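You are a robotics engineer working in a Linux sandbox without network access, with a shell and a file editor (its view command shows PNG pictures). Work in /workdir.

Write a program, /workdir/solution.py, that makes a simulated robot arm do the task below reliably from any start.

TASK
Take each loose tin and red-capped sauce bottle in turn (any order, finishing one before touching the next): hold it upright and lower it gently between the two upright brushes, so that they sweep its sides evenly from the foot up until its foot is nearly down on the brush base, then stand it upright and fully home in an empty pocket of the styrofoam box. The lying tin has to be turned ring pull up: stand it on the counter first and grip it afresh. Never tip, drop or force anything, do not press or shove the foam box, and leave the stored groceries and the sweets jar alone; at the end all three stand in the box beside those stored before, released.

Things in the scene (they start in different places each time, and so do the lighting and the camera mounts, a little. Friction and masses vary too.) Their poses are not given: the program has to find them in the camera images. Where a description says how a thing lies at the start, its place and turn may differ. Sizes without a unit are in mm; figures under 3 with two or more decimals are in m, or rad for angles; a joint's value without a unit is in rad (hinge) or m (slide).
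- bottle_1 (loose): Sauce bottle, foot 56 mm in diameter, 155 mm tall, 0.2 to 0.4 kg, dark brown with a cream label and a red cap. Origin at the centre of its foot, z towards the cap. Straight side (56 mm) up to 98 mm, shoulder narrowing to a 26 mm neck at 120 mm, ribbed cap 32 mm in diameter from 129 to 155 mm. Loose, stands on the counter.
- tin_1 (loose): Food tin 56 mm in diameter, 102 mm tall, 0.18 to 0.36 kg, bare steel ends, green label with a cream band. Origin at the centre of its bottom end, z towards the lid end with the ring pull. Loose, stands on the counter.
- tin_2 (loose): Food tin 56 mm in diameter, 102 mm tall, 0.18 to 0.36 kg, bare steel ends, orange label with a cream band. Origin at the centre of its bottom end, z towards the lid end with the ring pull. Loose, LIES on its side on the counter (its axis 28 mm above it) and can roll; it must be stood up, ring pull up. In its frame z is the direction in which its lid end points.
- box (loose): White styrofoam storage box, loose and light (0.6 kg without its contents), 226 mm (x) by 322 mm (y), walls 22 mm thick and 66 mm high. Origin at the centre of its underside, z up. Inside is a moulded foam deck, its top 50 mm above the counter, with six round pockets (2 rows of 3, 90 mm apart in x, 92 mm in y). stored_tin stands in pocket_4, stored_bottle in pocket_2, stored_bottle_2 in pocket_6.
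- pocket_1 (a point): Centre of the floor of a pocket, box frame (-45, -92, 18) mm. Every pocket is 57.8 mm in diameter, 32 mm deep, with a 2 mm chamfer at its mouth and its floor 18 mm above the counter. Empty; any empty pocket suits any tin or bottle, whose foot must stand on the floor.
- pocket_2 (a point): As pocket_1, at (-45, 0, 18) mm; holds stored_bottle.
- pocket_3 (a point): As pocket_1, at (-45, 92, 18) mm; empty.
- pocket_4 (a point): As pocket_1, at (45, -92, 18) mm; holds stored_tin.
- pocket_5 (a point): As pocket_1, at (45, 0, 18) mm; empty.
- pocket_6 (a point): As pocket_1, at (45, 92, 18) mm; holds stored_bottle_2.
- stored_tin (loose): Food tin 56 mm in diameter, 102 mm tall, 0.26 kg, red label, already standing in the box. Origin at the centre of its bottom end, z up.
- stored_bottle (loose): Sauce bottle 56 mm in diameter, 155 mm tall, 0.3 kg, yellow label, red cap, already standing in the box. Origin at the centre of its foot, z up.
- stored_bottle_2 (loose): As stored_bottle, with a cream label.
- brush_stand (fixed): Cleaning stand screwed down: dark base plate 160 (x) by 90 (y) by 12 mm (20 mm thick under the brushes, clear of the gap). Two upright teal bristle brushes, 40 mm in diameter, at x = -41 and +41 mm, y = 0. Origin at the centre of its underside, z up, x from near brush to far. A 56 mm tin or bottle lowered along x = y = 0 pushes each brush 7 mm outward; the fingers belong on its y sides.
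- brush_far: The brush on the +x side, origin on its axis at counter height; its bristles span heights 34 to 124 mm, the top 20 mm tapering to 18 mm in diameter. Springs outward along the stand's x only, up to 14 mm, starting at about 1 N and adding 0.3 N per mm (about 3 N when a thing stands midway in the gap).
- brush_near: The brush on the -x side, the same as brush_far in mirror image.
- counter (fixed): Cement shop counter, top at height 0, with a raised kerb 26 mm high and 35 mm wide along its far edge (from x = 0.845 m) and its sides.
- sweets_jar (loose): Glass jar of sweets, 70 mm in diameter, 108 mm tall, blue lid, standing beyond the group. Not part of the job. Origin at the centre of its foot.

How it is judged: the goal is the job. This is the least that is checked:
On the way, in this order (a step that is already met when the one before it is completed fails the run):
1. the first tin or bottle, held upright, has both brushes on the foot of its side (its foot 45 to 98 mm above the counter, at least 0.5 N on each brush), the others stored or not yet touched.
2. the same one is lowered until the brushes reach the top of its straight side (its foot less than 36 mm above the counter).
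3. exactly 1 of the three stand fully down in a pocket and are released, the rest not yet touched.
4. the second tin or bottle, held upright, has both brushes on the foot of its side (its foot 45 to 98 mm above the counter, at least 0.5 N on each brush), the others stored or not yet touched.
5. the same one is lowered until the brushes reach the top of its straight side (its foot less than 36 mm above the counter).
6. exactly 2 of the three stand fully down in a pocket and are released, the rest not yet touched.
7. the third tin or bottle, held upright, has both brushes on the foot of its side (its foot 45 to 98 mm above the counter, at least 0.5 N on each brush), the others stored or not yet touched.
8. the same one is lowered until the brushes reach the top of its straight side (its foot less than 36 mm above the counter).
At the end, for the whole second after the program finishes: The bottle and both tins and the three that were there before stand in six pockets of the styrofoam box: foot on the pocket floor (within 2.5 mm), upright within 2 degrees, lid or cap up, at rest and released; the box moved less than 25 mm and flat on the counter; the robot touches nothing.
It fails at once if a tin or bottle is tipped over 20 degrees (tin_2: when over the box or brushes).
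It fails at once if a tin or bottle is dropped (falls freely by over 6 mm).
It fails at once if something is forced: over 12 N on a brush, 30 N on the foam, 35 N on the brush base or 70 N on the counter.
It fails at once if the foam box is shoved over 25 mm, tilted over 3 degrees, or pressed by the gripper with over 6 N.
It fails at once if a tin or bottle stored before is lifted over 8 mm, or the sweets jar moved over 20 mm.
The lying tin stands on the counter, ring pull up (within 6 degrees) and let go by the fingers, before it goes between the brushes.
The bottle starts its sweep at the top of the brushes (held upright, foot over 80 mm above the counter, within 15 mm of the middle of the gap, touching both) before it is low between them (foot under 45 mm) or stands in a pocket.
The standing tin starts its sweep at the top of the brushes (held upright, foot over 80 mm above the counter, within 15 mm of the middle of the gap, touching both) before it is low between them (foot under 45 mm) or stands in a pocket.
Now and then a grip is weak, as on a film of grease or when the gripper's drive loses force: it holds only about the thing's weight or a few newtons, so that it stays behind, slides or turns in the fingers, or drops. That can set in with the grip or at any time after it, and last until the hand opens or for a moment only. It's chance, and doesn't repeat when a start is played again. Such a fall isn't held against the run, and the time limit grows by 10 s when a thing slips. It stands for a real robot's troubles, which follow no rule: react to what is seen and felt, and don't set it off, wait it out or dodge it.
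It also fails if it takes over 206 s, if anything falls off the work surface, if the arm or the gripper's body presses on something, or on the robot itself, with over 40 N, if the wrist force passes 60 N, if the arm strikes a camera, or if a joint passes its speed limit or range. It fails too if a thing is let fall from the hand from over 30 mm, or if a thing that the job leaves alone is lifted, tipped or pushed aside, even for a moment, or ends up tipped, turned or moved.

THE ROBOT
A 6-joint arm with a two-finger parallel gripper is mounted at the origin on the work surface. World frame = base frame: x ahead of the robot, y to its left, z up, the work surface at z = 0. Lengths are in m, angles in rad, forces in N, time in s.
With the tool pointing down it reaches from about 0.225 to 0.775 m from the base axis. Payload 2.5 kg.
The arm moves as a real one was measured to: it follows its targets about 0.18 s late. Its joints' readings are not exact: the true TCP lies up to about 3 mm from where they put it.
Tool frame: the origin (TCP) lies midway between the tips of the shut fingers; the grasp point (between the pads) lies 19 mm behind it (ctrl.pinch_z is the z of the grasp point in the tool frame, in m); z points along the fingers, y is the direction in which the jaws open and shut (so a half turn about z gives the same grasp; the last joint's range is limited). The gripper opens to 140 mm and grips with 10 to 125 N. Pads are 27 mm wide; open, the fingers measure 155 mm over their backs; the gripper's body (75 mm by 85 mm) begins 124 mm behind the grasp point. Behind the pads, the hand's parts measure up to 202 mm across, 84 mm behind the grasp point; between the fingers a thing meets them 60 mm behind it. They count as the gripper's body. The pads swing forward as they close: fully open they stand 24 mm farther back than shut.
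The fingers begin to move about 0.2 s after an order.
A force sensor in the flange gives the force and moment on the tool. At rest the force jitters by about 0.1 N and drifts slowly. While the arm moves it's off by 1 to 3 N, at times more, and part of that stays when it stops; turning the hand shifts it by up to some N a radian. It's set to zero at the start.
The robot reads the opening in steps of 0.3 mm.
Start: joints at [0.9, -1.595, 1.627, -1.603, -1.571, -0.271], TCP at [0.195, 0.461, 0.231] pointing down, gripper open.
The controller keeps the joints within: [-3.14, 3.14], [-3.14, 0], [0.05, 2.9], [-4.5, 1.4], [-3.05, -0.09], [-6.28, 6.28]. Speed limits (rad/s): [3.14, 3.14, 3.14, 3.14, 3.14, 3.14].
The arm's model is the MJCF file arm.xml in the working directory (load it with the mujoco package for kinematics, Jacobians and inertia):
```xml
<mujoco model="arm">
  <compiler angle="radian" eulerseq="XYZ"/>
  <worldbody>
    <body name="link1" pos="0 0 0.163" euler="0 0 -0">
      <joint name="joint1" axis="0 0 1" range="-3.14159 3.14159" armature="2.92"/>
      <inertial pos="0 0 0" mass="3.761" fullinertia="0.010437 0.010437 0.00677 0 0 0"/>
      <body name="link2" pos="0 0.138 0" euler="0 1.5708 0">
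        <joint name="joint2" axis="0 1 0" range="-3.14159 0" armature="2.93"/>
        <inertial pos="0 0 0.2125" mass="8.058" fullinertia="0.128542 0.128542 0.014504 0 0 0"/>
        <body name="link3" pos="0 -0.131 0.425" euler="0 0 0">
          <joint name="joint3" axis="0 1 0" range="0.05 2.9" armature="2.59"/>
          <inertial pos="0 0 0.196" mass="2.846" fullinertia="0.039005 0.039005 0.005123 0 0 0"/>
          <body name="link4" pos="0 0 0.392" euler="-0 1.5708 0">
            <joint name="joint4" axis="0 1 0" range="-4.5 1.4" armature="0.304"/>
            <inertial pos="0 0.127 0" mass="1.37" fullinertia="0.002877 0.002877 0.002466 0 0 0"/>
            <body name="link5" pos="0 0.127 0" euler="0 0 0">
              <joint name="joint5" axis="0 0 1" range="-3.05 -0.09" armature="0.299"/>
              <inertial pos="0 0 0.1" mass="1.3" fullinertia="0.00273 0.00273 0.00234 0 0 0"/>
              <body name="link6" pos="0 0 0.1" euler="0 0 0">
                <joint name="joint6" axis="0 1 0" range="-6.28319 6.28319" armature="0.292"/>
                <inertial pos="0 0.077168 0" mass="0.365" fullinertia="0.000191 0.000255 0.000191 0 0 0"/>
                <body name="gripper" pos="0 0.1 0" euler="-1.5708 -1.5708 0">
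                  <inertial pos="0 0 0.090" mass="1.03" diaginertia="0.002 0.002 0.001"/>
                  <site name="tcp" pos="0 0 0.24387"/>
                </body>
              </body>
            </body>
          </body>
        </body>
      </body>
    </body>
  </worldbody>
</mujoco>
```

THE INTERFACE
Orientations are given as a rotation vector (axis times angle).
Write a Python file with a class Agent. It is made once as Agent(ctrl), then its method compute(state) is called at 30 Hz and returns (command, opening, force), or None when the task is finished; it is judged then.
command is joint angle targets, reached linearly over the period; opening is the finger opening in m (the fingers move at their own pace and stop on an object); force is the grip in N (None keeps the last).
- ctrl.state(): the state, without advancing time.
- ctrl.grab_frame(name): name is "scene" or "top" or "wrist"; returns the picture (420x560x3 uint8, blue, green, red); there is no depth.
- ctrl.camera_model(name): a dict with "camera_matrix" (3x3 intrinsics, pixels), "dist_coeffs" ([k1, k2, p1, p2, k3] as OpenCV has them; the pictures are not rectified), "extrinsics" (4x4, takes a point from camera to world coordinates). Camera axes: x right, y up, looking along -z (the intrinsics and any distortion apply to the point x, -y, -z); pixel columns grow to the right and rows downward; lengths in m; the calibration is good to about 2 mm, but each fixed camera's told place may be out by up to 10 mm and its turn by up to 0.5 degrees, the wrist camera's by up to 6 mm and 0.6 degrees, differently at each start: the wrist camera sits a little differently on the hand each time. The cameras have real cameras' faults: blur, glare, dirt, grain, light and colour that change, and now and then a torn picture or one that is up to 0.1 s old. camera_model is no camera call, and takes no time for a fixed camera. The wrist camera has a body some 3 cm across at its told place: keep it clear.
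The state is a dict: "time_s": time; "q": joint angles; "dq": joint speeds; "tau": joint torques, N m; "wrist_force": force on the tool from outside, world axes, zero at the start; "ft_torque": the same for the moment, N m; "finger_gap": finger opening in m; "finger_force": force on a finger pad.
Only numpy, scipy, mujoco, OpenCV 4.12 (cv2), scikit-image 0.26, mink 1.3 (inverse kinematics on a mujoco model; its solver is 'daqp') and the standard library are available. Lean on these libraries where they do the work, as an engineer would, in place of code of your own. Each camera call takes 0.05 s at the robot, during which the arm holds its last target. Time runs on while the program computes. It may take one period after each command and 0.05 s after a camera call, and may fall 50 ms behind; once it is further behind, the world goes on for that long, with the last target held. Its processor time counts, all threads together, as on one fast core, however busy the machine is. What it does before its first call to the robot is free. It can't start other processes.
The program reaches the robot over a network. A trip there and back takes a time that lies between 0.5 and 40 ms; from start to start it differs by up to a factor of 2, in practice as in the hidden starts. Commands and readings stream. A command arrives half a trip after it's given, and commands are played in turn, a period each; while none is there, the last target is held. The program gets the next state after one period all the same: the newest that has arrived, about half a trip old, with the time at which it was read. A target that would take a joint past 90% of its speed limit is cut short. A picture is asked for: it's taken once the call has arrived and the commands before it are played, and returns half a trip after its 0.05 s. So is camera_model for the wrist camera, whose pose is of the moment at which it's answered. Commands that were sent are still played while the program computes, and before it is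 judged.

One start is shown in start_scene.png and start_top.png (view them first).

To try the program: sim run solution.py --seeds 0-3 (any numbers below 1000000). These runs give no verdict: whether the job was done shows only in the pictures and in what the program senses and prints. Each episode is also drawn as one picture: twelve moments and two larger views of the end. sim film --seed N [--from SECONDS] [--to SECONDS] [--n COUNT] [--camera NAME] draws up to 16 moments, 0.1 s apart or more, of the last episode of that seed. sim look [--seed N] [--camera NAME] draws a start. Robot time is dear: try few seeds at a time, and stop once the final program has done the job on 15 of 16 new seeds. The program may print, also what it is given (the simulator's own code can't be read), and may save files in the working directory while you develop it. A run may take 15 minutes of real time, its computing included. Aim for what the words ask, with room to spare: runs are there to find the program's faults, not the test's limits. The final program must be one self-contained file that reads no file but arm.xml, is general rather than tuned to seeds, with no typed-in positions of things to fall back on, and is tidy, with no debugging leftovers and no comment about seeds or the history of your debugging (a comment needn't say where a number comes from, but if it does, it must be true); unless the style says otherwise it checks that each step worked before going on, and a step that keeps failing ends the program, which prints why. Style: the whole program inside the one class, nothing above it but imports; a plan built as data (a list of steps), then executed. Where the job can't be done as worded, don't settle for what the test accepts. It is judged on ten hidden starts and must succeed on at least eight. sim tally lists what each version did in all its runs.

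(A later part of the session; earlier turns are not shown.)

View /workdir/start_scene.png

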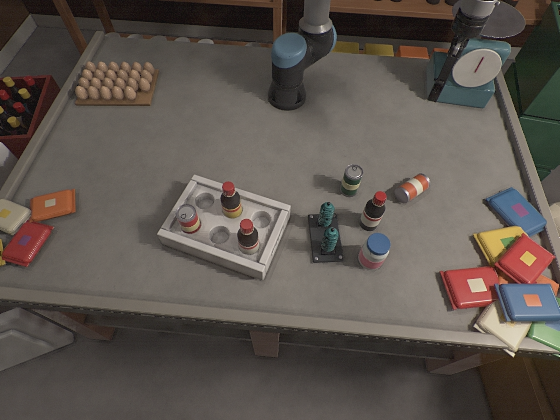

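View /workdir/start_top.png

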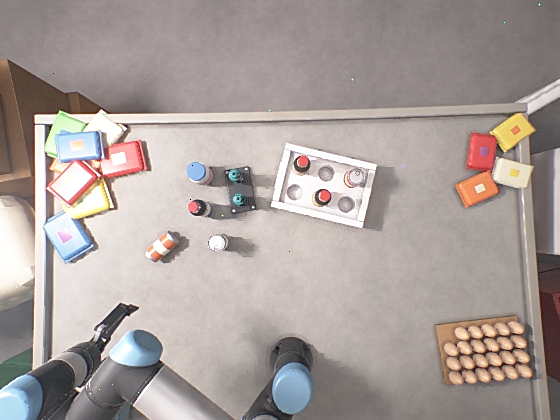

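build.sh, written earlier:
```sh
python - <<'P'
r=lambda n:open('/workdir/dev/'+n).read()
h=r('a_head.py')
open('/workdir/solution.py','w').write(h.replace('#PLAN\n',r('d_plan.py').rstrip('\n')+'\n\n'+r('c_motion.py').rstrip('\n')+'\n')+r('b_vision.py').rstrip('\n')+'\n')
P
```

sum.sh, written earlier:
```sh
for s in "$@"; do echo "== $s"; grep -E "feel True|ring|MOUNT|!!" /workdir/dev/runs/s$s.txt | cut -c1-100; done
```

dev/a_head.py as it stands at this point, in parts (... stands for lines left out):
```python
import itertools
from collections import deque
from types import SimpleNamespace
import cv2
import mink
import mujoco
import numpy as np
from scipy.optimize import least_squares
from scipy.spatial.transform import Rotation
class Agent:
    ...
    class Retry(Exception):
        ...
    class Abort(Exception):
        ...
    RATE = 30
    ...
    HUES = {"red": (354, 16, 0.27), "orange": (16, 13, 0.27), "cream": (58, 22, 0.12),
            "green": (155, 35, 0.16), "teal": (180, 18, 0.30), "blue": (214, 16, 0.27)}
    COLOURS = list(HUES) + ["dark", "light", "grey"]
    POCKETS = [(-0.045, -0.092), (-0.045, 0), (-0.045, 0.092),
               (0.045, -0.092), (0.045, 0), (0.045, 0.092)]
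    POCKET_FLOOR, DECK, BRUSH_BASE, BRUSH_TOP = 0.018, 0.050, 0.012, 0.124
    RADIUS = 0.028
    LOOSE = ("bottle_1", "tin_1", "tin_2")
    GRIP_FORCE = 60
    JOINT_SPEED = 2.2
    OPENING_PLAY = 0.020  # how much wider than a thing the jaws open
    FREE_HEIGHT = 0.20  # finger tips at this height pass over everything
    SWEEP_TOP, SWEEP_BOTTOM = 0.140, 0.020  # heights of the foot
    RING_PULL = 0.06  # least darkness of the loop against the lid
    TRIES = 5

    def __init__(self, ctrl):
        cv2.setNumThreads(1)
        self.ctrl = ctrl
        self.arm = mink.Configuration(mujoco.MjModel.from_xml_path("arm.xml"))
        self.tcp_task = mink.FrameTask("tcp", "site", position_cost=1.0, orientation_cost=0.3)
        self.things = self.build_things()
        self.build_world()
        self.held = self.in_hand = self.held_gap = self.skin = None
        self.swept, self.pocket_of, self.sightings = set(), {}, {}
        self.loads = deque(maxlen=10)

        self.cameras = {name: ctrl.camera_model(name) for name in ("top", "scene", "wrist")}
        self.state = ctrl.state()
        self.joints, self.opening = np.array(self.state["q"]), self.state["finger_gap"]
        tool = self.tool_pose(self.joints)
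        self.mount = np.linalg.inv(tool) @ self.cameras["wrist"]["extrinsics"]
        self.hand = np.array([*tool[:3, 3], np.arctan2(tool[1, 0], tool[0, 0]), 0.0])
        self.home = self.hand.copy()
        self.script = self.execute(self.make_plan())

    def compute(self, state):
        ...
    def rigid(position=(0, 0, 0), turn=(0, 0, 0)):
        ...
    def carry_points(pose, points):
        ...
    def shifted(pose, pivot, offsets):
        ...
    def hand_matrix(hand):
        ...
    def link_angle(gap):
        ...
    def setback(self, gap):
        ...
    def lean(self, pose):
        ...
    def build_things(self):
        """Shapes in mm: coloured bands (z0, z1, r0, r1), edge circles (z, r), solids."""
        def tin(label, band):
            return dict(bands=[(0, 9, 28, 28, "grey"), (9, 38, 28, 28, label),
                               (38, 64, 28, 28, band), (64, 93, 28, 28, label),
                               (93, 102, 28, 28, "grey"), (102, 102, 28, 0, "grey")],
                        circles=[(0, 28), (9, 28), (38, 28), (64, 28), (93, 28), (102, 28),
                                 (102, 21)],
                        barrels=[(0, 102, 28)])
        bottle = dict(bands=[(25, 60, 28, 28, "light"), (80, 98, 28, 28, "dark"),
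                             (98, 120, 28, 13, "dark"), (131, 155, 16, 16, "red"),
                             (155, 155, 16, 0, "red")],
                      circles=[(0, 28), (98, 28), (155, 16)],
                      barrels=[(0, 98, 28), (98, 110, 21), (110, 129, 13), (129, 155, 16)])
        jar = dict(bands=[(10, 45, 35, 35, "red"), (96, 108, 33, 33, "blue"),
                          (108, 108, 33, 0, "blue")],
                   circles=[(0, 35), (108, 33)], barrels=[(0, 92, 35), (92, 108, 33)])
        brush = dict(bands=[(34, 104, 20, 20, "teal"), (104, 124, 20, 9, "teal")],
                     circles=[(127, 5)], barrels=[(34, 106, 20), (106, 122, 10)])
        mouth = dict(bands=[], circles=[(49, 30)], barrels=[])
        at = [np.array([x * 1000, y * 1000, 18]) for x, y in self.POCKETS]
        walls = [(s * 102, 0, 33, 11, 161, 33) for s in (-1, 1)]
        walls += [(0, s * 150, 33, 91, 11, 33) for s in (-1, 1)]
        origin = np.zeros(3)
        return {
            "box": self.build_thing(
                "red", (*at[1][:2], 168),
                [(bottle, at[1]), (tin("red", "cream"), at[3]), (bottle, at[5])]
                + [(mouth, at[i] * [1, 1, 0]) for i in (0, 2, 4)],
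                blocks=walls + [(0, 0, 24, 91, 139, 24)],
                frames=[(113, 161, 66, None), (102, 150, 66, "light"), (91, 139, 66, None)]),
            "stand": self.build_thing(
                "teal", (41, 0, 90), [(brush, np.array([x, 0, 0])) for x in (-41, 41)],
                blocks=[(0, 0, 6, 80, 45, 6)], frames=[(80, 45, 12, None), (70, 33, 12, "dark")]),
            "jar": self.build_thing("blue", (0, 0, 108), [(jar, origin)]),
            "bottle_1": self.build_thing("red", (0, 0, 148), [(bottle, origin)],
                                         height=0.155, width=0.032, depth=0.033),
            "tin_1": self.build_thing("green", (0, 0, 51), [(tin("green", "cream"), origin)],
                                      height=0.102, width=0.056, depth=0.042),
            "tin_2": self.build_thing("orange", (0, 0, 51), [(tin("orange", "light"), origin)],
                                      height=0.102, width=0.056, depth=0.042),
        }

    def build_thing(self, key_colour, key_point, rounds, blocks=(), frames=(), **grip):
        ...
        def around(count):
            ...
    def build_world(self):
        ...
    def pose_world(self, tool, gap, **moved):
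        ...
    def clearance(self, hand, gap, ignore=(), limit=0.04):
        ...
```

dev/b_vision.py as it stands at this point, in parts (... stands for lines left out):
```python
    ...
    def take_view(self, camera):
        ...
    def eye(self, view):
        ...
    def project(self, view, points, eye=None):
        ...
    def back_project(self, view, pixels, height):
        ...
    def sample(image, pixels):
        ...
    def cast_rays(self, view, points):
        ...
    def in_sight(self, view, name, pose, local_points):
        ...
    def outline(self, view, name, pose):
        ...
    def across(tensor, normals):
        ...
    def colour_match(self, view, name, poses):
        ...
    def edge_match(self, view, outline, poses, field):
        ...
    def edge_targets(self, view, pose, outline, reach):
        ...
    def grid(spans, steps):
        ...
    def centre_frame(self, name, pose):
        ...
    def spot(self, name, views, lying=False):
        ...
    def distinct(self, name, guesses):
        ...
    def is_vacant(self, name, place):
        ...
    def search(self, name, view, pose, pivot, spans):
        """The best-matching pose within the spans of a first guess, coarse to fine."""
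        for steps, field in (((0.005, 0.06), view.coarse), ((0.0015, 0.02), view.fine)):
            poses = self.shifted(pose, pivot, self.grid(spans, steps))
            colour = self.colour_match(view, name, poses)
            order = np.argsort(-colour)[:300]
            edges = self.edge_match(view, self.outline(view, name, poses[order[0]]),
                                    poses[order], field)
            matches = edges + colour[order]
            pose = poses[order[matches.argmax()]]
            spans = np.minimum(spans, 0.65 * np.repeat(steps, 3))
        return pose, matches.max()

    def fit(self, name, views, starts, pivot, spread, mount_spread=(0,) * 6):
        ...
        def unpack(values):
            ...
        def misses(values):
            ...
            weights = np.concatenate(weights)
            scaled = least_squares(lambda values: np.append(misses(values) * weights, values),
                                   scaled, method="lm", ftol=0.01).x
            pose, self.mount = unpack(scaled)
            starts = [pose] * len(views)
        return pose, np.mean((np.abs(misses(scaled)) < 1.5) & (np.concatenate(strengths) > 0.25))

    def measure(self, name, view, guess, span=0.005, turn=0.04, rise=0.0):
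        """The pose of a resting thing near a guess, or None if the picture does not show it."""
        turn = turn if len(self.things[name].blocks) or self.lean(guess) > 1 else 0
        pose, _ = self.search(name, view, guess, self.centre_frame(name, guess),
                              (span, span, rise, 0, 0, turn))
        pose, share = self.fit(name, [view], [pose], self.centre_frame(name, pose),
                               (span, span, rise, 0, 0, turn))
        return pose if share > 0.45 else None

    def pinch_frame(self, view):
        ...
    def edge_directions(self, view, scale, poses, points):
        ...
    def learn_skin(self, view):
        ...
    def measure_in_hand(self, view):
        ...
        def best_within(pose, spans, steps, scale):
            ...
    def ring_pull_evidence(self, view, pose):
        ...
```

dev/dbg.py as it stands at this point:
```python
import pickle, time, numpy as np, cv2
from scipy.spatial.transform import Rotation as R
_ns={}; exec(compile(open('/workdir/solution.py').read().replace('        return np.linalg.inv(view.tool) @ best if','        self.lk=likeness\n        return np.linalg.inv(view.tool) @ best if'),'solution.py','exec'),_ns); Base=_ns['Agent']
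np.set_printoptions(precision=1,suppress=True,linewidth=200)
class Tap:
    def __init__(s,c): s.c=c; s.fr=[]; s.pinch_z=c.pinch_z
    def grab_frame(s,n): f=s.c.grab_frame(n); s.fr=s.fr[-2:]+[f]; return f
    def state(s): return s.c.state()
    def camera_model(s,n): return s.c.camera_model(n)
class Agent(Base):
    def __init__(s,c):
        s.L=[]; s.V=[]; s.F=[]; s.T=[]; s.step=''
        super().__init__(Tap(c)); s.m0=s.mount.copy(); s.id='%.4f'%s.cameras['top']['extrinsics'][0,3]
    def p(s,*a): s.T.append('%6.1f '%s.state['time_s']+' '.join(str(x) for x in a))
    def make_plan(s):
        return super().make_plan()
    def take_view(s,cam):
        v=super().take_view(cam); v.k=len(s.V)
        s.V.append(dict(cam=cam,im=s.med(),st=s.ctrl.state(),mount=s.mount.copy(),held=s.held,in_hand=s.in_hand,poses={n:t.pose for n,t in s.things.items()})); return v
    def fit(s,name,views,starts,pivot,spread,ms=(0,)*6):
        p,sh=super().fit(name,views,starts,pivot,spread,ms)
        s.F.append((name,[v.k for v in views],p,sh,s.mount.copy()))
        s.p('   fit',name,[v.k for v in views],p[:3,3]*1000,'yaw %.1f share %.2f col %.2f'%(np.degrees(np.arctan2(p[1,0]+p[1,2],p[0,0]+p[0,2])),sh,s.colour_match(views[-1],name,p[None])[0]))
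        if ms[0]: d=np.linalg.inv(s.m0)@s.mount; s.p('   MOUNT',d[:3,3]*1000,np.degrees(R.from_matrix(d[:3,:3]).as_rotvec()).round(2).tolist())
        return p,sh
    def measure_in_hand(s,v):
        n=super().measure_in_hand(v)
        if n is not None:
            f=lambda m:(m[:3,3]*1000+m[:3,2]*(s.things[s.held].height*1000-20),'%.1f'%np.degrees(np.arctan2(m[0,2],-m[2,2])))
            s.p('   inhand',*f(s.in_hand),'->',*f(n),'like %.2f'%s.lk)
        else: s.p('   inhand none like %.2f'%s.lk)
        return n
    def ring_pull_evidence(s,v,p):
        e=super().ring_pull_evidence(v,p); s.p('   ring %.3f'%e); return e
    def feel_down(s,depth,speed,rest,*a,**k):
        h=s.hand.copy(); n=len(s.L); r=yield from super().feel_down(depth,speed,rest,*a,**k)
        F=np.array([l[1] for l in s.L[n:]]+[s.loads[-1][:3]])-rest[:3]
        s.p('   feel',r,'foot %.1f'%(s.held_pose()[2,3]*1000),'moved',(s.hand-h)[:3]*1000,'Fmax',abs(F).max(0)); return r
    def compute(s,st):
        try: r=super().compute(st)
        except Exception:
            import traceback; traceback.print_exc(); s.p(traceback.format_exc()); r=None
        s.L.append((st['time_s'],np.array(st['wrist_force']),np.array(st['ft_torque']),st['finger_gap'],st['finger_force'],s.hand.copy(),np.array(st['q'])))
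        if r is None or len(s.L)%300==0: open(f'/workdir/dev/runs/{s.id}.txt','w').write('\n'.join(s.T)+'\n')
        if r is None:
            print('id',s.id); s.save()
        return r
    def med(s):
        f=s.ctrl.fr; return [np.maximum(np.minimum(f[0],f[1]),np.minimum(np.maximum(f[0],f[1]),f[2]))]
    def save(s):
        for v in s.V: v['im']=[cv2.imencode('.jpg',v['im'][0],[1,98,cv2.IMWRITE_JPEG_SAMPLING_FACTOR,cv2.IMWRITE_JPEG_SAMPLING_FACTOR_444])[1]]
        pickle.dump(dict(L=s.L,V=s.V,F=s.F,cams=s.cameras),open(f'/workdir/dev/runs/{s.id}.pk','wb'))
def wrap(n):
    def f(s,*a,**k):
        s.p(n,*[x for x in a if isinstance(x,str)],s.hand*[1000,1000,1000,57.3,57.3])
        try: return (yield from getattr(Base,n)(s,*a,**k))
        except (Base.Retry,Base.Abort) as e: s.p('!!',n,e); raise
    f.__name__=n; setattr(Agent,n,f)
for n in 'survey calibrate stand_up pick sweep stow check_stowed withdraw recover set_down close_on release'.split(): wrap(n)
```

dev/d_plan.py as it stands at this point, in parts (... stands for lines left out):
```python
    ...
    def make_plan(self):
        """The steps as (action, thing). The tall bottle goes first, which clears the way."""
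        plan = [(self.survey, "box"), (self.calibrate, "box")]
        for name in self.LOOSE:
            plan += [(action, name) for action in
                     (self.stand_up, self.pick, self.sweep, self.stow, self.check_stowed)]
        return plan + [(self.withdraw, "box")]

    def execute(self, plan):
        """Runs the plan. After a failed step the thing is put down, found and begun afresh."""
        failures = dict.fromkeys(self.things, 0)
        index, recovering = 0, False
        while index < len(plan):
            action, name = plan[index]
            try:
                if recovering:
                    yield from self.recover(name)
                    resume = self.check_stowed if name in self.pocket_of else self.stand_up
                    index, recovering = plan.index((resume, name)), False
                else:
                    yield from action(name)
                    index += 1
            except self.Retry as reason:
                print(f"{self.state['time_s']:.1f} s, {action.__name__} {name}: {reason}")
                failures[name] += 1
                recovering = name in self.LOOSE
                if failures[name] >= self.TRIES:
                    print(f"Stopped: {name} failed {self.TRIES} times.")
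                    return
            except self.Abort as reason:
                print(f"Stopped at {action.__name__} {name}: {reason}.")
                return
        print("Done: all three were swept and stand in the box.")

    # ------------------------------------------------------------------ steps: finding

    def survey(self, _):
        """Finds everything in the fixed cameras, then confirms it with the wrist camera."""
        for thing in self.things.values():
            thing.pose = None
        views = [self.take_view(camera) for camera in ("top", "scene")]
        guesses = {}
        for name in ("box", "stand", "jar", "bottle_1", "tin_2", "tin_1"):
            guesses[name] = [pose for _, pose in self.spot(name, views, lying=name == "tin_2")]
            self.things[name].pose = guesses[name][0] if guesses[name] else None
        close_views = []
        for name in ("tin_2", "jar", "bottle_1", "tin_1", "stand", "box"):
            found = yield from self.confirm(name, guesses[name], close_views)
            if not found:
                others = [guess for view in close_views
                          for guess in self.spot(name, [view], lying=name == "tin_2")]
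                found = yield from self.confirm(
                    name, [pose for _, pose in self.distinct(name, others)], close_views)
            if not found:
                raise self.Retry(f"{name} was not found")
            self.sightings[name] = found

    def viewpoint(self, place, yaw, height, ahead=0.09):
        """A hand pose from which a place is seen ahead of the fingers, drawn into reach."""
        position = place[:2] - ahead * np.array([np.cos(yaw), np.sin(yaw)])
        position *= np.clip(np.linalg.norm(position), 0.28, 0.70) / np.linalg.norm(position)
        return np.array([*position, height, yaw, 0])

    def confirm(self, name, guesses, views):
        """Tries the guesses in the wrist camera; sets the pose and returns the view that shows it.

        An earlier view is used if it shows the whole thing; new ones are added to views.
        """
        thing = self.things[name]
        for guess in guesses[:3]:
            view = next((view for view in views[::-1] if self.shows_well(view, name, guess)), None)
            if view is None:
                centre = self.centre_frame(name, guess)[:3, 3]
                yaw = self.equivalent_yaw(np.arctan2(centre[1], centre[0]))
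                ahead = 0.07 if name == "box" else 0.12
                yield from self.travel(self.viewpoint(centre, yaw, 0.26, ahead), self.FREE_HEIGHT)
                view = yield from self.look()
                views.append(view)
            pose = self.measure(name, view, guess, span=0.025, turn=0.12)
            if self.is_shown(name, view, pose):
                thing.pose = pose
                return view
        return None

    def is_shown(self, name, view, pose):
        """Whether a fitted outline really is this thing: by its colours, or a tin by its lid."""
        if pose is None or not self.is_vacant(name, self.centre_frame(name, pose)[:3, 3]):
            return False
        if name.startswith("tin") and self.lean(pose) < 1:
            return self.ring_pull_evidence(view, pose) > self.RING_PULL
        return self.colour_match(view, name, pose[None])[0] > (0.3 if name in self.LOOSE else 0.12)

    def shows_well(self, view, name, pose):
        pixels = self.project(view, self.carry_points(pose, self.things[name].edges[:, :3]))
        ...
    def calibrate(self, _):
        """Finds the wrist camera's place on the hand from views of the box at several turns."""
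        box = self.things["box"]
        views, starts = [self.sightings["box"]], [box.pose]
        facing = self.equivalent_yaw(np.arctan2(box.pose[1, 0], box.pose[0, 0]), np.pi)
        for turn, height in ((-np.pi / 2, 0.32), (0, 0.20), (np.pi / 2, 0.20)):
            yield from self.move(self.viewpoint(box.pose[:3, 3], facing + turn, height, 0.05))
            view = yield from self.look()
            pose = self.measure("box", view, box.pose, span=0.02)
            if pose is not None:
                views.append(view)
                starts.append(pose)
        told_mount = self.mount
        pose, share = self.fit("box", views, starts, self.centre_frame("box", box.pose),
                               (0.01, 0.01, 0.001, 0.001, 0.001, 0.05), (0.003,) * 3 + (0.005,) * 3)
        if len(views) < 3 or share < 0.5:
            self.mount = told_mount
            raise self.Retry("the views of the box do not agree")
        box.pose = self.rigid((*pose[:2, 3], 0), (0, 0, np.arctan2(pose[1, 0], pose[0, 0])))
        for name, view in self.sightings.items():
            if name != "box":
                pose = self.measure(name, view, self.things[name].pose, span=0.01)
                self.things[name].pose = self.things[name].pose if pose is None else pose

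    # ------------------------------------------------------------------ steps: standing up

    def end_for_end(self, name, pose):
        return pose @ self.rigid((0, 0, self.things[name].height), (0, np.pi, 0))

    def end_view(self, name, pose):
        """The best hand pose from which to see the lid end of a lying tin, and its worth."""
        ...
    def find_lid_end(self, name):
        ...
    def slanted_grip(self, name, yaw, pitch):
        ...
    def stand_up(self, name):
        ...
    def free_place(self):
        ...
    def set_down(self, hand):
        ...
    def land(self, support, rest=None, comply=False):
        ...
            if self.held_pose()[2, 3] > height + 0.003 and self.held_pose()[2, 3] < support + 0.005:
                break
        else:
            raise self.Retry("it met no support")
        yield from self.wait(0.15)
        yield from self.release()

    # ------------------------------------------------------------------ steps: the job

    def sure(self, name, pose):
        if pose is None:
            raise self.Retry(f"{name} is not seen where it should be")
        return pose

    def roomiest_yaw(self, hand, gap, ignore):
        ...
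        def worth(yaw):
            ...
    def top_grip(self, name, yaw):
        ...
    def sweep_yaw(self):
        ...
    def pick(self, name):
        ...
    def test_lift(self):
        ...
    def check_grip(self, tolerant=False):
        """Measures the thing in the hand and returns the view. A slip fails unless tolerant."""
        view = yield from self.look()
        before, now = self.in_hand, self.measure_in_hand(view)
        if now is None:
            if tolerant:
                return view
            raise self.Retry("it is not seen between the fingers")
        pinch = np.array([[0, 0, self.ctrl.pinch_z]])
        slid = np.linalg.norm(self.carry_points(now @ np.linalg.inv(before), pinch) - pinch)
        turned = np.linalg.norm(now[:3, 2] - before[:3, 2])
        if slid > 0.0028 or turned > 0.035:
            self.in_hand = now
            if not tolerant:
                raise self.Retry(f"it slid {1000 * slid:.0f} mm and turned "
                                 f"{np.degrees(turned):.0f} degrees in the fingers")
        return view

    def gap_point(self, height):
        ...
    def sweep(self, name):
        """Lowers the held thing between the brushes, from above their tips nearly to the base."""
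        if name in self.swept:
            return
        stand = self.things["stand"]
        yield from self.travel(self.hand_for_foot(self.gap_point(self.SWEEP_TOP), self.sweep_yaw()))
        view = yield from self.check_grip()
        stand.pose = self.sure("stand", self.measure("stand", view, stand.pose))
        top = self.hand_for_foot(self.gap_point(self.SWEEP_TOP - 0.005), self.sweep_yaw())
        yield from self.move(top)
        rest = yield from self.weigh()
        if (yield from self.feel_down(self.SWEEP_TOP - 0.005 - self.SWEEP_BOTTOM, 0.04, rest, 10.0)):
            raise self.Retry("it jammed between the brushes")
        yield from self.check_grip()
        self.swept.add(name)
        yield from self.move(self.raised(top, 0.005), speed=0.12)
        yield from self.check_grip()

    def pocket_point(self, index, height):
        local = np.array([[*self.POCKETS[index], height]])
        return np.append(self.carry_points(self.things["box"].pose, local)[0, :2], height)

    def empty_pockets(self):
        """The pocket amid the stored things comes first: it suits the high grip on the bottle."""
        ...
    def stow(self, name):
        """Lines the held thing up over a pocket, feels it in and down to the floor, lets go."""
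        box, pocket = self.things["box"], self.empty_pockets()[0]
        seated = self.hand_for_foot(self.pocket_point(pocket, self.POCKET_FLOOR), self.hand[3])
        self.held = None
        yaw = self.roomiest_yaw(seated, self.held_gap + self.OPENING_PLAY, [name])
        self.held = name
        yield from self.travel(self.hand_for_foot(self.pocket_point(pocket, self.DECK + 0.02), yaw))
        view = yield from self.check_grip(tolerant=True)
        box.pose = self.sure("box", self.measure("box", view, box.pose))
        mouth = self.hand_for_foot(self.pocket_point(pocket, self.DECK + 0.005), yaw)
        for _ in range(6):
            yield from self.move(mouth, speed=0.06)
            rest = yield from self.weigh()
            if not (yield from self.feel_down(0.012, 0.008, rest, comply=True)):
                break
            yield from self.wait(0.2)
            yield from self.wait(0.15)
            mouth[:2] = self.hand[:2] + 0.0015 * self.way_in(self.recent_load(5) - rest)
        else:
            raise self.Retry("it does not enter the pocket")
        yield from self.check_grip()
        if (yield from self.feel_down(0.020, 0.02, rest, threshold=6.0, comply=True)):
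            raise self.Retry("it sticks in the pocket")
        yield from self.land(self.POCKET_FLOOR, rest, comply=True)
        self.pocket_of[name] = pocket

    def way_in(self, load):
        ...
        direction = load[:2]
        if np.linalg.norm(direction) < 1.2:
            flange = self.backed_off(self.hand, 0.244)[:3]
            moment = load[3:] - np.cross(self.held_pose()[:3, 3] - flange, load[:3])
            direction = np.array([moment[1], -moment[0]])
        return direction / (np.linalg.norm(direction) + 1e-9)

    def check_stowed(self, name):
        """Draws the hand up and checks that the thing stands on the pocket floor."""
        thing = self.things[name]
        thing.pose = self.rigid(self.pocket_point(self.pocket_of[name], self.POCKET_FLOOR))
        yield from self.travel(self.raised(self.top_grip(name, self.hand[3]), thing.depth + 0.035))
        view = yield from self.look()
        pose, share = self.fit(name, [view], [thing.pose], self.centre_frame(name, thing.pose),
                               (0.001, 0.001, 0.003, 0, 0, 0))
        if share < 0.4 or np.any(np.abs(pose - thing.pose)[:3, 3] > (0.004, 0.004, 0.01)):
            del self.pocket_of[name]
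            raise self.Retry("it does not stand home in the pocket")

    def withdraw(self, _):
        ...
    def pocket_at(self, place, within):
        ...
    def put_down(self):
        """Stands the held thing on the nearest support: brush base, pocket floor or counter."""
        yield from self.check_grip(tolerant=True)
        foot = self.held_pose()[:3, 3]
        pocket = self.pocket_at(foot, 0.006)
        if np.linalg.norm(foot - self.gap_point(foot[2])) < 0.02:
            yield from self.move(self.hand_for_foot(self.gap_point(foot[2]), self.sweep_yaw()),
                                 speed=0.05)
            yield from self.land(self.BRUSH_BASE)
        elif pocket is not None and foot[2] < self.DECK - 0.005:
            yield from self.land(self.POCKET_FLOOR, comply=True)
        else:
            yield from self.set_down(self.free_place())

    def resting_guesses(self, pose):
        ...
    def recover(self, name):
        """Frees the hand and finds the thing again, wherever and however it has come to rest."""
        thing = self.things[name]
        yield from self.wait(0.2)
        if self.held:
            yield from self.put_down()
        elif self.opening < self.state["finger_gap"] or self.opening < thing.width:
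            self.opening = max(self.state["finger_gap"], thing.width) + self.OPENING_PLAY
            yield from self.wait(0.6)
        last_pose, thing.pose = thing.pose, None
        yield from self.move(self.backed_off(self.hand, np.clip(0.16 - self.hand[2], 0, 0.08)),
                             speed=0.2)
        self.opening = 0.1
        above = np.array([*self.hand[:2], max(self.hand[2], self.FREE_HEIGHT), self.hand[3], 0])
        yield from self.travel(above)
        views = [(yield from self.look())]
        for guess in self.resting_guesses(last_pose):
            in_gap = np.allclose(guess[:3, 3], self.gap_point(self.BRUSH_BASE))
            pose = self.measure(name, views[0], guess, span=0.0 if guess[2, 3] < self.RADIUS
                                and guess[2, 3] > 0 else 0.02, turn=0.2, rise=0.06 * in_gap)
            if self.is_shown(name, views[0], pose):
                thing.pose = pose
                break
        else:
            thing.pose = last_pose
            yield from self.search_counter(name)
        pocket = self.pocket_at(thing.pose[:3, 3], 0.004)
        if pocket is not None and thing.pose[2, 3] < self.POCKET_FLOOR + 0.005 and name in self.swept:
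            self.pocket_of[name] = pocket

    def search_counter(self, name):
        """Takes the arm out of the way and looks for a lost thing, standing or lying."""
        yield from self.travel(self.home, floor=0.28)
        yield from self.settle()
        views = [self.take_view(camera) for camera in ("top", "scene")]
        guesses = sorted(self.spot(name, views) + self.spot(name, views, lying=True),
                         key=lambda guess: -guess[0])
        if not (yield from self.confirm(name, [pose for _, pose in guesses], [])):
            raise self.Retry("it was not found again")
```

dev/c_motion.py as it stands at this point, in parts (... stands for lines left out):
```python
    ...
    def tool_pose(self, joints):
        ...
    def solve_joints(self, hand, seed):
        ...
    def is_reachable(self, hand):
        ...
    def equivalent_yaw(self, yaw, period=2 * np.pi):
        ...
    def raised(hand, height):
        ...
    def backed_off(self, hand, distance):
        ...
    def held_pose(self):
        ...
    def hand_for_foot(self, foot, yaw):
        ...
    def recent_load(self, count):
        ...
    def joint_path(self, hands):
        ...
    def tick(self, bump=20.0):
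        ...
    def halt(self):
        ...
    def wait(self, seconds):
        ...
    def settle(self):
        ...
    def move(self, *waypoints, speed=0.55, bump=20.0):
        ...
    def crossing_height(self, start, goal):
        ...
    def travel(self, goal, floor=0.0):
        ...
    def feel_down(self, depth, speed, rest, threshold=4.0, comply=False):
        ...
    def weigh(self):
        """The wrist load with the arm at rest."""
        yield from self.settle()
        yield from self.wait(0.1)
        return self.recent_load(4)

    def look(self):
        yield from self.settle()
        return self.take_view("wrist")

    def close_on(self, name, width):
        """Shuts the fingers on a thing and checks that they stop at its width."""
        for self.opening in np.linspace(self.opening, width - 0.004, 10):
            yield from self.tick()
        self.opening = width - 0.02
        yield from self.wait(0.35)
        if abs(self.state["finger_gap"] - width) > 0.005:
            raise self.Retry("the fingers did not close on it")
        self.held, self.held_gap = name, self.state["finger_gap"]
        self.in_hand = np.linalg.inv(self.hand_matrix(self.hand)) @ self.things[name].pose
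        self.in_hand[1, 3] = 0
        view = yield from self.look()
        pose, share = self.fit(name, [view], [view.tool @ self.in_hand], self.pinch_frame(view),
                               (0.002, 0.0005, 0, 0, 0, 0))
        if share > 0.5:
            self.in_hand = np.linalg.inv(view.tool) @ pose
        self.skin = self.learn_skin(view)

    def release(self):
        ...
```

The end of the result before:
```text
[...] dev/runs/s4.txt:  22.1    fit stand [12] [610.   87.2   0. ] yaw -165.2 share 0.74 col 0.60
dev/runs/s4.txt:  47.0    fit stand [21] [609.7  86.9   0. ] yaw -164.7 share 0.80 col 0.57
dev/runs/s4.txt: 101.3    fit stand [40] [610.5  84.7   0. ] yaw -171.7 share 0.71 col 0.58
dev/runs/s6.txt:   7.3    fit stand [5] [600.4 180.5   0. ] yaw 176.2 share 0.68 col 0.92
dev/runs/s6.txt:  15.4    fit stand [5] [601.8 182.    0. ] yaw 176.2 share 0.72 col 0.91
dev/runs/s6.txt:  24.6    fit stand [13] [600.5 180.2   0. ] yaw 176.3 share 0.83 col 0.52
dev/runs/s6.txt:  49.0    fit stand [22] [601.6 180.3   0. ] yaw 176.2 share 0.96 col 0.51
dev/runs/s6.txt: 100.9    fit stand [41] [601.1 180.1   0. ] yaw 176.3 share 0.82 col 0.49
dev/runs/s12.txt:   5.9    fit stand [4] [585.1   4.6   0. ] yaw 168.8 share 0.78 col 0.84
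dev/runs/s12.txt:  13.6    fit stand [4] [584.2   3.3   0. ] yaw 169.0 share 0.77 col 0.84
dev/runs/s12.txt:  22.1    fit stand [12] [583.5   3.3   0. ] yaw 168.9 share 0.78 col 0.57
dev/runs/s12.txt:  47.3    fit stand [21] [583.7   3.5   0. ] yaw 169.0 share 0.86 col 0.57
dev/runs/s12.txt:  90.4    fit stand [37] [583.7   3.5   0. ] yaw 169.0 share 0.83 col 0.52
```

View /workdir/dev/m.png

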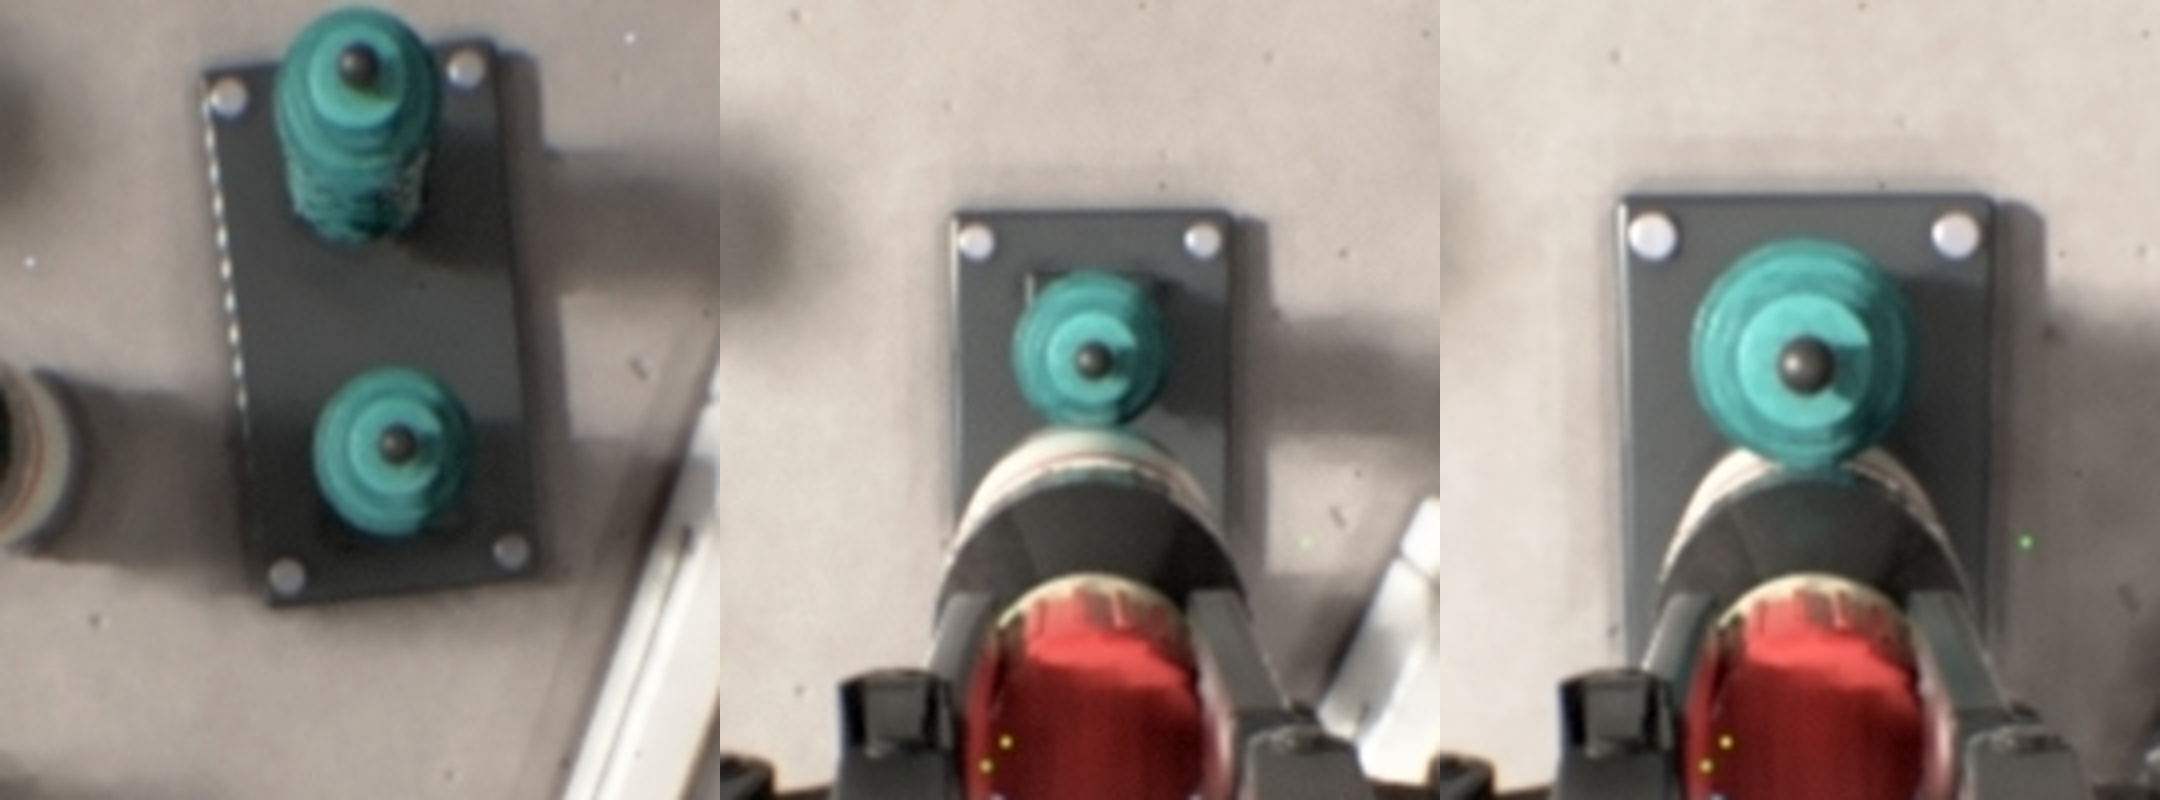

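```bash
cd /workdir; python - <<'E'
p='dev/a_head.py'; s=open(p).read()
s=s.replace("circles=[(127, 5)], barrels=[(34, 106, 20), (106, 122, 10)])","circles=[(104, 20), (124, 11), (127, 4.5)],\n                     barrels=[(34, 104, 20), (104, 124, 11)])")
s=s.replace("self.swept, self.pocket_of, self.sightings = set(), {}, {}","self.guesses, self.views, self.swept, self.pocket_of = {}, [], set(), {}")
s=s.replace("    SWEEP_TOP, SWEEP_BOTTOM","    FLANGE = 0.244  # from the force sensor to the TCP\n    SWEEP_TOP, SWEEP_BOTTOM")
open(p,'w').write(s)

p='dev/b_vision.py'; s=open(p).read()
s=s.replace('''        for steps, field in (((0.005, 0.06), view.coarse), ((0.0015, 0.02), view.fine)):
''','''        passes = [((0.005, 0.06), view.coarse), ((0.0015, 0.02), view.fine)]
        for steps, field in passes if spans[5] else passes[1:]:
''').replace("[:300]","[:400]").replace('a first guess, coarse to fine."""','a guess; coarse to fine if it may turn."""')
s=s.replace("span=0.005, turn=0.04, rise=0.0):","span=0.005, turn=0.04):").replace("(span, span, rise, 0, 0, turn)","(span, span, 0, 0, 0, turn)")
open(p,'w').write(s)

p='dev/c_motion.py'; s=open(p).read()
i=s.index('    def feel_down'); j=s.index('    def weigh')
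s=s[:i]+'''    def feel_down(self, depth, speed, rest, threshold, give=None):
        """Lowers the hand by up to a depth, stopping at an upward force; returns the peak force.

        rest is the wrist load when hanging free. give maps the load to a sideways velocity.
        """
        bottom, peak = self.hand[2] - depth, 0.0
        lagging = round(0.25 * self.RATE)
        while lagging:
            hand = self.hand.copy()
            lagging -= hand[2] <= bottom
            hand[2] = max(bottom, hand[2] - speed / self.RATE)
            if give:
                hand[:2] += give(self.recent_load(3) - rest) / self.RATE
            self.hand, self.joints = hand, self.joint_path([hand])[0]
            yield from self.tick(bump=np.inf)
            peak = max(peak, self.recent_load(2)[2] - rest[2])
            if peak > threshold:
                self.halt()
                break
        return peak

    def meets_support(self, depth, speed, rest, threshold, give=None):
        return (yield from self.feel_down(depth, speed, rest, threshold, give)) > threshold

    @staticmethod
    def give_in_pocket(load):
        """Yields to a sideways force beyond the sensor's noise."""
        force = np.linalg.norm(load[:2]) + 1e-6
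        return 0.0005 * np.clip(force - 2, 0, 5) * load[:2] / force

    def give_between_brushes(self, load):
        """Drifts along the stand until both brushes press alike, judged by the wrist moment."""
        along = self.things["stand"].pose[:2, 0]
        lever = self.hand[2] + self.FLANGE - max(0.07, self.held_pose()[2, 3])
        force = np.array([-load[4], load[3]]) @ along / lever
        return 0.0015 * np.sign(force) * np.clip(abs(force) - 0.2, 0, 2) * along

    def feel_into(self, foot, yaw, depth):
        """Eases the held foot down from a point into an opening, shifting where it meets a rim.

        Returns the wrist load when hanging free.
        """
        mouth = self.hand_for_foot(foot, yaw)
        for _ in range(6):
            yield from self.move(mouth, speed=0.06)
            rest = yield from self.weigh()
            if not (yield from self.meets_support(depth, 0.007, rest, 3.5, self.give_in_pocket)):
                return rest
            yield from self.wait(0.35)
            mouth[:2] = self.hand[:2] + 0.0015 * self.way_in(self.recent_load(5) - rest)
        yield from self.move(mouth, speed=0.06)
        raise self.Retry("its foot does not find the way in")

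    def way_in(self, load):
        """The direction away from the chamfer or rim that the held foot has met."""
        direction = load[:2]
        if np.linalg.norm(direction) < 1.2:
            lever = self.held_pose()[:3, 3] - self.backed_off(self.hand, self.FLANGE)[:3]
            moment = load[3:] - np.cross(lever, load[:3])
            direction = np.array([moment[1], -moment[0]])
        return direction / (np.linalg.norm(direction) + 1e-9)

'''+s[j:]
open(p,'w').write(s)

p='dev/d_plan.py'; s=open(p).read()
s=s.replace('''        plan = [(self.survey, "box"), (self.calibrate, "box")]
''','''        plan = [(self.survey, "box"), (self.locate, "box"), (self.calibrate, "box")]
        plan += [(self.locate, name) for name in ("stand", "tin_1", "jar", "tin_2", "bottle_1")]
''')
i=s.index('    def survey'); j=s.index('    def viewpoint')
s=s[:i]+'''    def survey(self, _):
        """Makes first guesses at everything from the fixed cameras, the most striking first."""
        views = [self.take_view(camera) for camera in ("top", "scene")]
        for name in ("box", "stand", "jar", "bottle_1", "tin_2", "tin_1"):
            self.guesses[name] = self.spot(name, views, lying=name == "tin_2")
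            if self.guesses[name]:
                self.things[name].pose = self.guesses[name][0][1]

    def locate(self, name):
        """Confirms a guess with the wrist camera, or else looks for the thing in its pictures."""
        if (yield from self.confirm(name, self.guesses.pop(name, []), self.views)):
            return
        views = self.views + [self.take_view(camera) for camera in ("top", "scene")]
        guesses = [guess for view in views for guess in self.spot(name, [view], name == "tin_2")]
        if not (yield from self.confirm(name, self.distinct(name, guesses), [])):
            yield from self.travel(self.home, floor=0.28)
            raise self.Retry("it was not found")

'''+s[j:]
i=s.index('    def confirm'); j=s.index('    def is_shown')
s=s[:i]+'''    def confirm(self, name, guesses, views):
        """Tries the guesses in the wrist camera and takes the first that it bears out.

        An earlier view is used if it shows the whole thing; new ones are added to views. The
        stand is seen from right above its gap, so that errors in its two halves cancel.
        """
        for _, guess in guesses[:3]:
            view = next((view for view in views[::-1] if self.shows_well(view, name, guess)), None)
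            if view is None or name == "stand":
                centre = self.centre_frame(name, guess)[:3, 3]
                if name in ("box", "stand"):
                    yaw = self.equivalent_yaw(np.arctan2(guess[1, 0], guess[0, 0]), np.pi)
                    hand = self.viewpoint(centre, yaw, 0.26 if name == "box" else 0.2, 0.065)
                else:
                    yaw = self.equivalent_yaw(np.arctan2(centre[1], centre[0]))
                    hand = self.viewpoint(centre, yaw, 0.26, 0.12)
                yield from self.travel(hand, self.FREE_HEIGHT)
                view = yield from self.look()
                views.append(view)
            pose = self.measure(name, view, guess, span=0.025, turn=0.12)
            if self.is_shown(name, view, pose):
                self.things[name].pose = pose
                return True
        return False

'''+s[j:]
s=s.replace("def viewpoint(self, place, yaw, height, ahead=0.09)","def viewpoint(self, place, yaw, height, ahead)")
s=s.replace('views, starts = [self.sightings["box"]], [box.pose]','views, starts = [self.take_view("wrist")], [box.pose]')
s=s.replace("((-np.pi / 2, 0.32), (0, 0.20), (np.pi / 2, 0.20)):","((-np.pi / 2, 0.32), (np.pi / 2, 0.20), (0, 0.20)):")
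i=s.index('        for name, view in self.sightings'); j=s.index('    # ------------------------------------------------------------------ steps: standing up')
s=s[:i]+'\n'+s[j:]
i=s.index('    def land('); j=s.index('    # ------------------------------------------------------------------ steps: the job')
s=s[:i]+'''    def land(self, support, rest=None, give=None):
        """Lowers the held thing until it stands on a support at this height, then lets go."""
        thing = self.things[self.held]
        rest = (yield from self.weigh()) if rest is None else rest
        for _ in range(3):
            fall = self.held_pose()[2, 3] - support - 0.005
            if fall > 0.002 and (yield from self.meets_support(fall, 0.02, rest, 7.0, give)):
                break
            if (yield from self.meets_support(0.012, 0.005, rest, 5.0, give)):
                break
            # A weak grip passes on little force: the thing stops and the fingers slide on.
            height = self.held_pose()[2, 3]
            yield from self.check_grip(tolerant=True)
            if height + 0.0025 < self.held_pose()[2, 3] < support + 0.005:
                break
        else:
            raise self.Retry("it met no support")
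        yield from self.wait(0.15)
        if self.held_pose()[2, 3] > support + 0.008:
            yield from self.check_grip(tolerant=True)
        if self.held_pose()[2, 3] > support + 0.008:
            yield from self.move(self.raised(self.hand, 0.003))
            raise self.Retry("it stopped short of its support")
        yield from self.release()
        thing.pose = self.rigid((*thing.pose[:2, 3], support))

'''+s[j:]
i=s.index('        stand = self.things["stand"]\n        yield from self.travel'); j=s.index('    def pocket_point')
s=s[:i]+'''        yaw = self.sweep_yaw()
        yield from self.travel(self.hand_for_foot(self.gap_point(self.SWEEP_TOP), yaw))
        yield from self.check_grip()
        rest = yield from self.feel_into(self.gap_point(self.BRUSH_TOP + 0.005), yaw, 0.009)
        push = yield from self.feel_down(self.held_pose()[2, 3] - self.SWEEP_BOTTOM, 0.022, rest,
                                         9.0, self.give_between_brushes)
        if push > 9.0:
            yield from self.move(self.raised(self.hand, 0.003))
            raise self.Retry("it jammed between the brushes")
        yield from self.check_grip()
        if push < 1.5:
            raise self.Retry("the brushes were not felt")
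        self.swept.add(name)
        yield from self.move(self.raised(self.hand, self.SWEEP_TOP - self.SWEEP_BOTTOM), speed=0.12)
        yield from self.check_grip()

'''+s[j:]
i=s.index('        mouth = self.hand_for_foot(self.pocket_point'); j=s.index('    def check_stowed')
s=s[:i]+'''        rest = yield from self.feel_into(self.pocket_point(pocket, self.DECK + 0.005), yaw, 0.012)
        yield from self.check_grip(tolerant=True)
        if self.held_pose()[2, 3] > self.DECK - 0.004:
            raise self.Retry("it stayed on the rim of the pocket")
        yield from self.land(self.POCKET_FLOOR, rest, self.give_in_pocket)
        self.pocket_of[name] = pocket

'''+s[j:]
s=s.replace('''        if now is None:
            if tolerant:''','''        if not tolerant and self.state["finger_force"] < 0.5 * self.GRIP_FORCE:
            raise self.Retry("the grip has lost its force")
        if now is None:
            if tolerant:''')
s=s.replace("self.land(self.POCKET_FLOOR, comply=True)","self.land(self.POCKET_FLOOR, give=self.give_in_pocket)")
s=s.replace('''            yield from self.move(self.hand_for_foot(self.gap_point(foot[2]), self.sweep_yaw()),
                                 speed=0.05)
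            yield from self.land(self.BRUSH_BASE)
''','''            rest = None
            if foot[2] > self.BRUSH_TOP:
                rest = yield from self.feel_into(self.gap_point(self.BRUSH_TOP + 0.005),
                                                 self.sweep_yaw(), 0.009)
            yield from self.land(self.BRUSH_BASE, rest)
''')
s=s.replace('''            in_gap = np.allclose(guess[:3, 3], self.gap_point(self.BRUSH_BASE))
            pose = self.measure(name, views[0], guess, span=0.0 if guess[2, 3] < self.RADIUS
                                and guess[2, 3] > 0 else 0.02, turn=0.2, rise=0.06 * in_gap)
            if self.is_shown(name, views[0], pose):''','''            confined = guess[2, 3] in (self.BRUSH_BASE, self.POCKET_FLOOR)
            pose = self.measure(name, view, guess, span=0.003 if confined else 0.02, turn=0.2)
            if self.is_shown(name, view, pose):''').replace("        views = [(yield from self.look())]\n","        view = yield from self.look()\n")
s=s.replace("self.confirm(name, [pose for _, pose in guesses], [])","self.confirm(name, guesses, [])")
s=s.replace("recovering = name in self.LOOSE","recovering = name in self.LOOSE and action != self.locate")
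open(p,'w').write(s)

p='dev/dbg.py'; s=open(p).read()
s=s.replace("s.p('   feel',r,'foot","s.p('   feel',r>(a[0]),'foot").replace("'survey calibrate","'locate calibrate").replace("'Fmax',abs(F).max(0))","'Fmax',abs(F).max(0),'Mend',((s.recent_load(5)-rest)[3:]).round(2).tolist())")
open(p,'w').write(s)
p='dev/d_plan.py'; s=open(p).read()
s=s.replace('''        views = [self.take_view(camera) for camera in ("top", "scene")]
        for name in ("box", "stand", "jar"''','''        yield from self.settle()
        views = [self.take_view(camera) for camera in ("top", "scene")]
        for name in ("box", "stand", "jar"''')
open(p,'w').write(s)
E
cat > dev/go.sh <<'E'
cd /workdir; sh dev/build.sh
one(){ s=$1; sim run ${PROG:-dev/dbg.py} --seeds $s > dev/runs/out$s.txt 2>&1; id=$(grep -o 'id [0-9.]*' dev/runs/out$s.txt | tail -1| cut -d' ' -f2); [ -n "$id" ] && mv dev/runs/$id.txt dev/runs/s$s.txt && mv dev/runs/$id.pk dev/runs/s$s.pk; }
for s in "$@"; do one $s & done; wait
for s in "$@"; do grep -v -e "^1 run" -e "^    id" -e "printed:" dev/runs/out$s.txt; done
E
sed -i 's/feel True|/feel True|feel.*foot 20.0|/; s/c1-100/c1-130/' dev/sum.sh
time sh dev/go.sh 9 0 17; sh dev/sum.sh 9 0 17
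```

```text
seed 9: ran (143.17 s, 3.11 s of it while the program computed)
  peaks (forces smoothed over 0.04 s; joint_speed as a share of its limit): {'wrist_N': 11.27, 'joint_speed': 0.66}
    89.1 s, stand_up tin_2: the grip has lost its force
    Done: all three were swept and stand in the box.
seed 9 drawn, picture: /workdir/pics/film_34_9.png
seed 0: ran (120.89 s, 2.56 s of it while the program computed)
  peaks (forces smoothed over 0.04 s; joint_speed as a share of its limit): {'wrist_N': 8.57, 'joint_speed': 0.66}
    Done: all three were swept and stand in the box.
seed 0 drawn, picture: /workdir/pics/film_35_0.png
seed 17: ran (137.79 s, 2.4 s of it while the program computed)
  peaks (forces smoothed over 0.04 s; joint_speed as a share of its limit): {'wrist_N': 8.08, 'joint_speed': 0.65}
    25.3 s, pick bottle_1: the grip has lost its force
    31.6 s, pick bottle_1: the grip has lost its force
    Done: all three were swept and stand in the box.
seed 17 drawn, picture: /workdir/pics/film_36_17.png
== 9
  12.8    MOUNT [-3.   1.4  1.5] [-0.42, 0.05, -0.03]
  16.6    ring 0.138
  32.7    feel False foot 20.0 moved [  -0.1   -0.  -100. ] Fmax [1.1 2.1 5.3] Mend [0.46, 0.11, 0.01]
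  44.1    feel True foot 18.4 moved [ 0.   0.1 -4.6] Fmax [0.7 1.5 6.2] Mend [0.51, 0.31, -0.01]
  48.2    ring 0.276
  61.1    feel False foot 20.0 moved [  -0.4   -0.  -100. ] Fmax [1.2 1.1 4.5] Mend [0.03, 0.05, 0.0]
  71.7    feel True foot 18.4 moved [-0.   0.  -4.6] Fmax [1.1 1.6 5.7] Mend [0.15, 0.27, -0.02]
  77.4    ring 0.088
  80.1    ring 0.003
  89.1 !! stand_up the grip has lost its force
  94.2    ring 0.089
  96.9    ring 0.003
 110.4    feel True foot 1.2 moved [ 0.   0.1 -3.8] Fmax [1.2 1.3 9.9] Mend [1.67, 1.27, 0.47]
 114.4    ring 0.331
 127.6    feel False foot 20.0 moved [  -0.7   -0.1 -100. ] Fmax [1.2 1.2 4.1] Mend [0.04, 0.05, 0.0]
 139.1    feel True foot 18.8 moved [ 0.1 -0.1 -4.2] Fmax [0.8 1.1 7.1] Mend [0.27, 0.29, -0.02]
== 0
  12.6    MOUNT [-3.1  3.2  2. ] [0.12, -0.45, -0.19]
  16.2    ring 0.195
  32.5    feel False foot 20.0 moved [  -0.4   -0.2 -100. ] Fmax [1.  1.  4.6] Mend [-0.02, 0.07, -0.0]
  44.0    feel True foot 18.4 moved [ 0.   0.4 -4.6] Fmax [0.6 1.8 6.1] Mend [1.05, 0.23, -0.01]
  48.3    ring 0.247
  61.1    feel False foot 20.0 moved [  -0.3   -0.1 -100. ] Fmax [1.  1.2 4.8] Mend [0.04, 0.05, -0.0]
  71.7    feel True foot 18.6 moved [ 0.   0.  -4.4] Fmax [1.4 0.8 7. ] Mend [0.17, 0.4, -0.0]
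  77.4    ring 0.222
  88.5    feel True foot 1.3 moved [-0.  -0.  -3.7] Fmax [0.8 1.4 6.1] Mend [0.66, 1.2, 0.37]
  92.5    ring 0.324
 105.4    feel False foot 20.0 moved [  -0.6   -0.3 -100. ] Fmax [1.1 0.9 4.7] Mend [0.04, 0.07, -0.0]
 116.9    feel True foot 18.4 moved [ 0.1 -0.  -4.6] Fmax [0.8 1.2 7.7] Mend [0.33, 0.36, -0.03]
== 17
  12.6    MOUNT [ 0.7 -2.7 -1.1] [0.0, 0.18, 0.16]
  16.3    ring 0.259
  25.3 !! pick the grip has lost its force
  31.2    feel True foot 11.6 moved [ 0.1  0.1 -0.4] Fmax [0.9 0.7 6.1] Mend [0.23, 0.26, -0.01]
  31.6 !! pick the grip has lost its force
  46.5    feel False foot 20.0 moved [  -0.3   -0.1 -100. ] Fmax [1.2 1.1 5.6] Mend [-0.03, 0.09, -0.0]
  57.9    feel True foot 18.6 moved [ 0.   0.1 -4.4] Fmax [1.7 1.8 7.2] Mend [0.54, 0.55, -0.01]
  61.8    ring 0.357
  74.7    feel False foot 20.0 moved [  -0.5   -0.2 -100. ] Fmax [1.6 1.1 5.3] Mend [-0.02, 0.03, -0.0]
  85.5    feel True foot 18.2 moved [ 0.   0.  -4.8] Fmax [1.4 1.2 7.2] Mend [0.19, 0.42, -0.02]
  89.7    ring 0.004
  92.7    ring 0.350
 104.9    feel True foot 1.4 moved [-0.1 -0.  -3.6] Fmax [1.1 1.1 7. ] Mend [0.93, 1.21, 0.41]
 109.0    ring 0.426
 122.1    feel False foot 20.0 moved [  -0.6   -0.3 -100. ] Fmax [1.4 1.4 4.7] Mend [0.01, 0.06, 0.01]
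 133.7    feel True foot 18.6 moved [ 0.   0.  -4.4] Fmax [1.1 1.  6.9] Mend [0.36, 0.31, -0.04]

real	5m40.521s
user	0m0.199s
sys	0m0.084s
```

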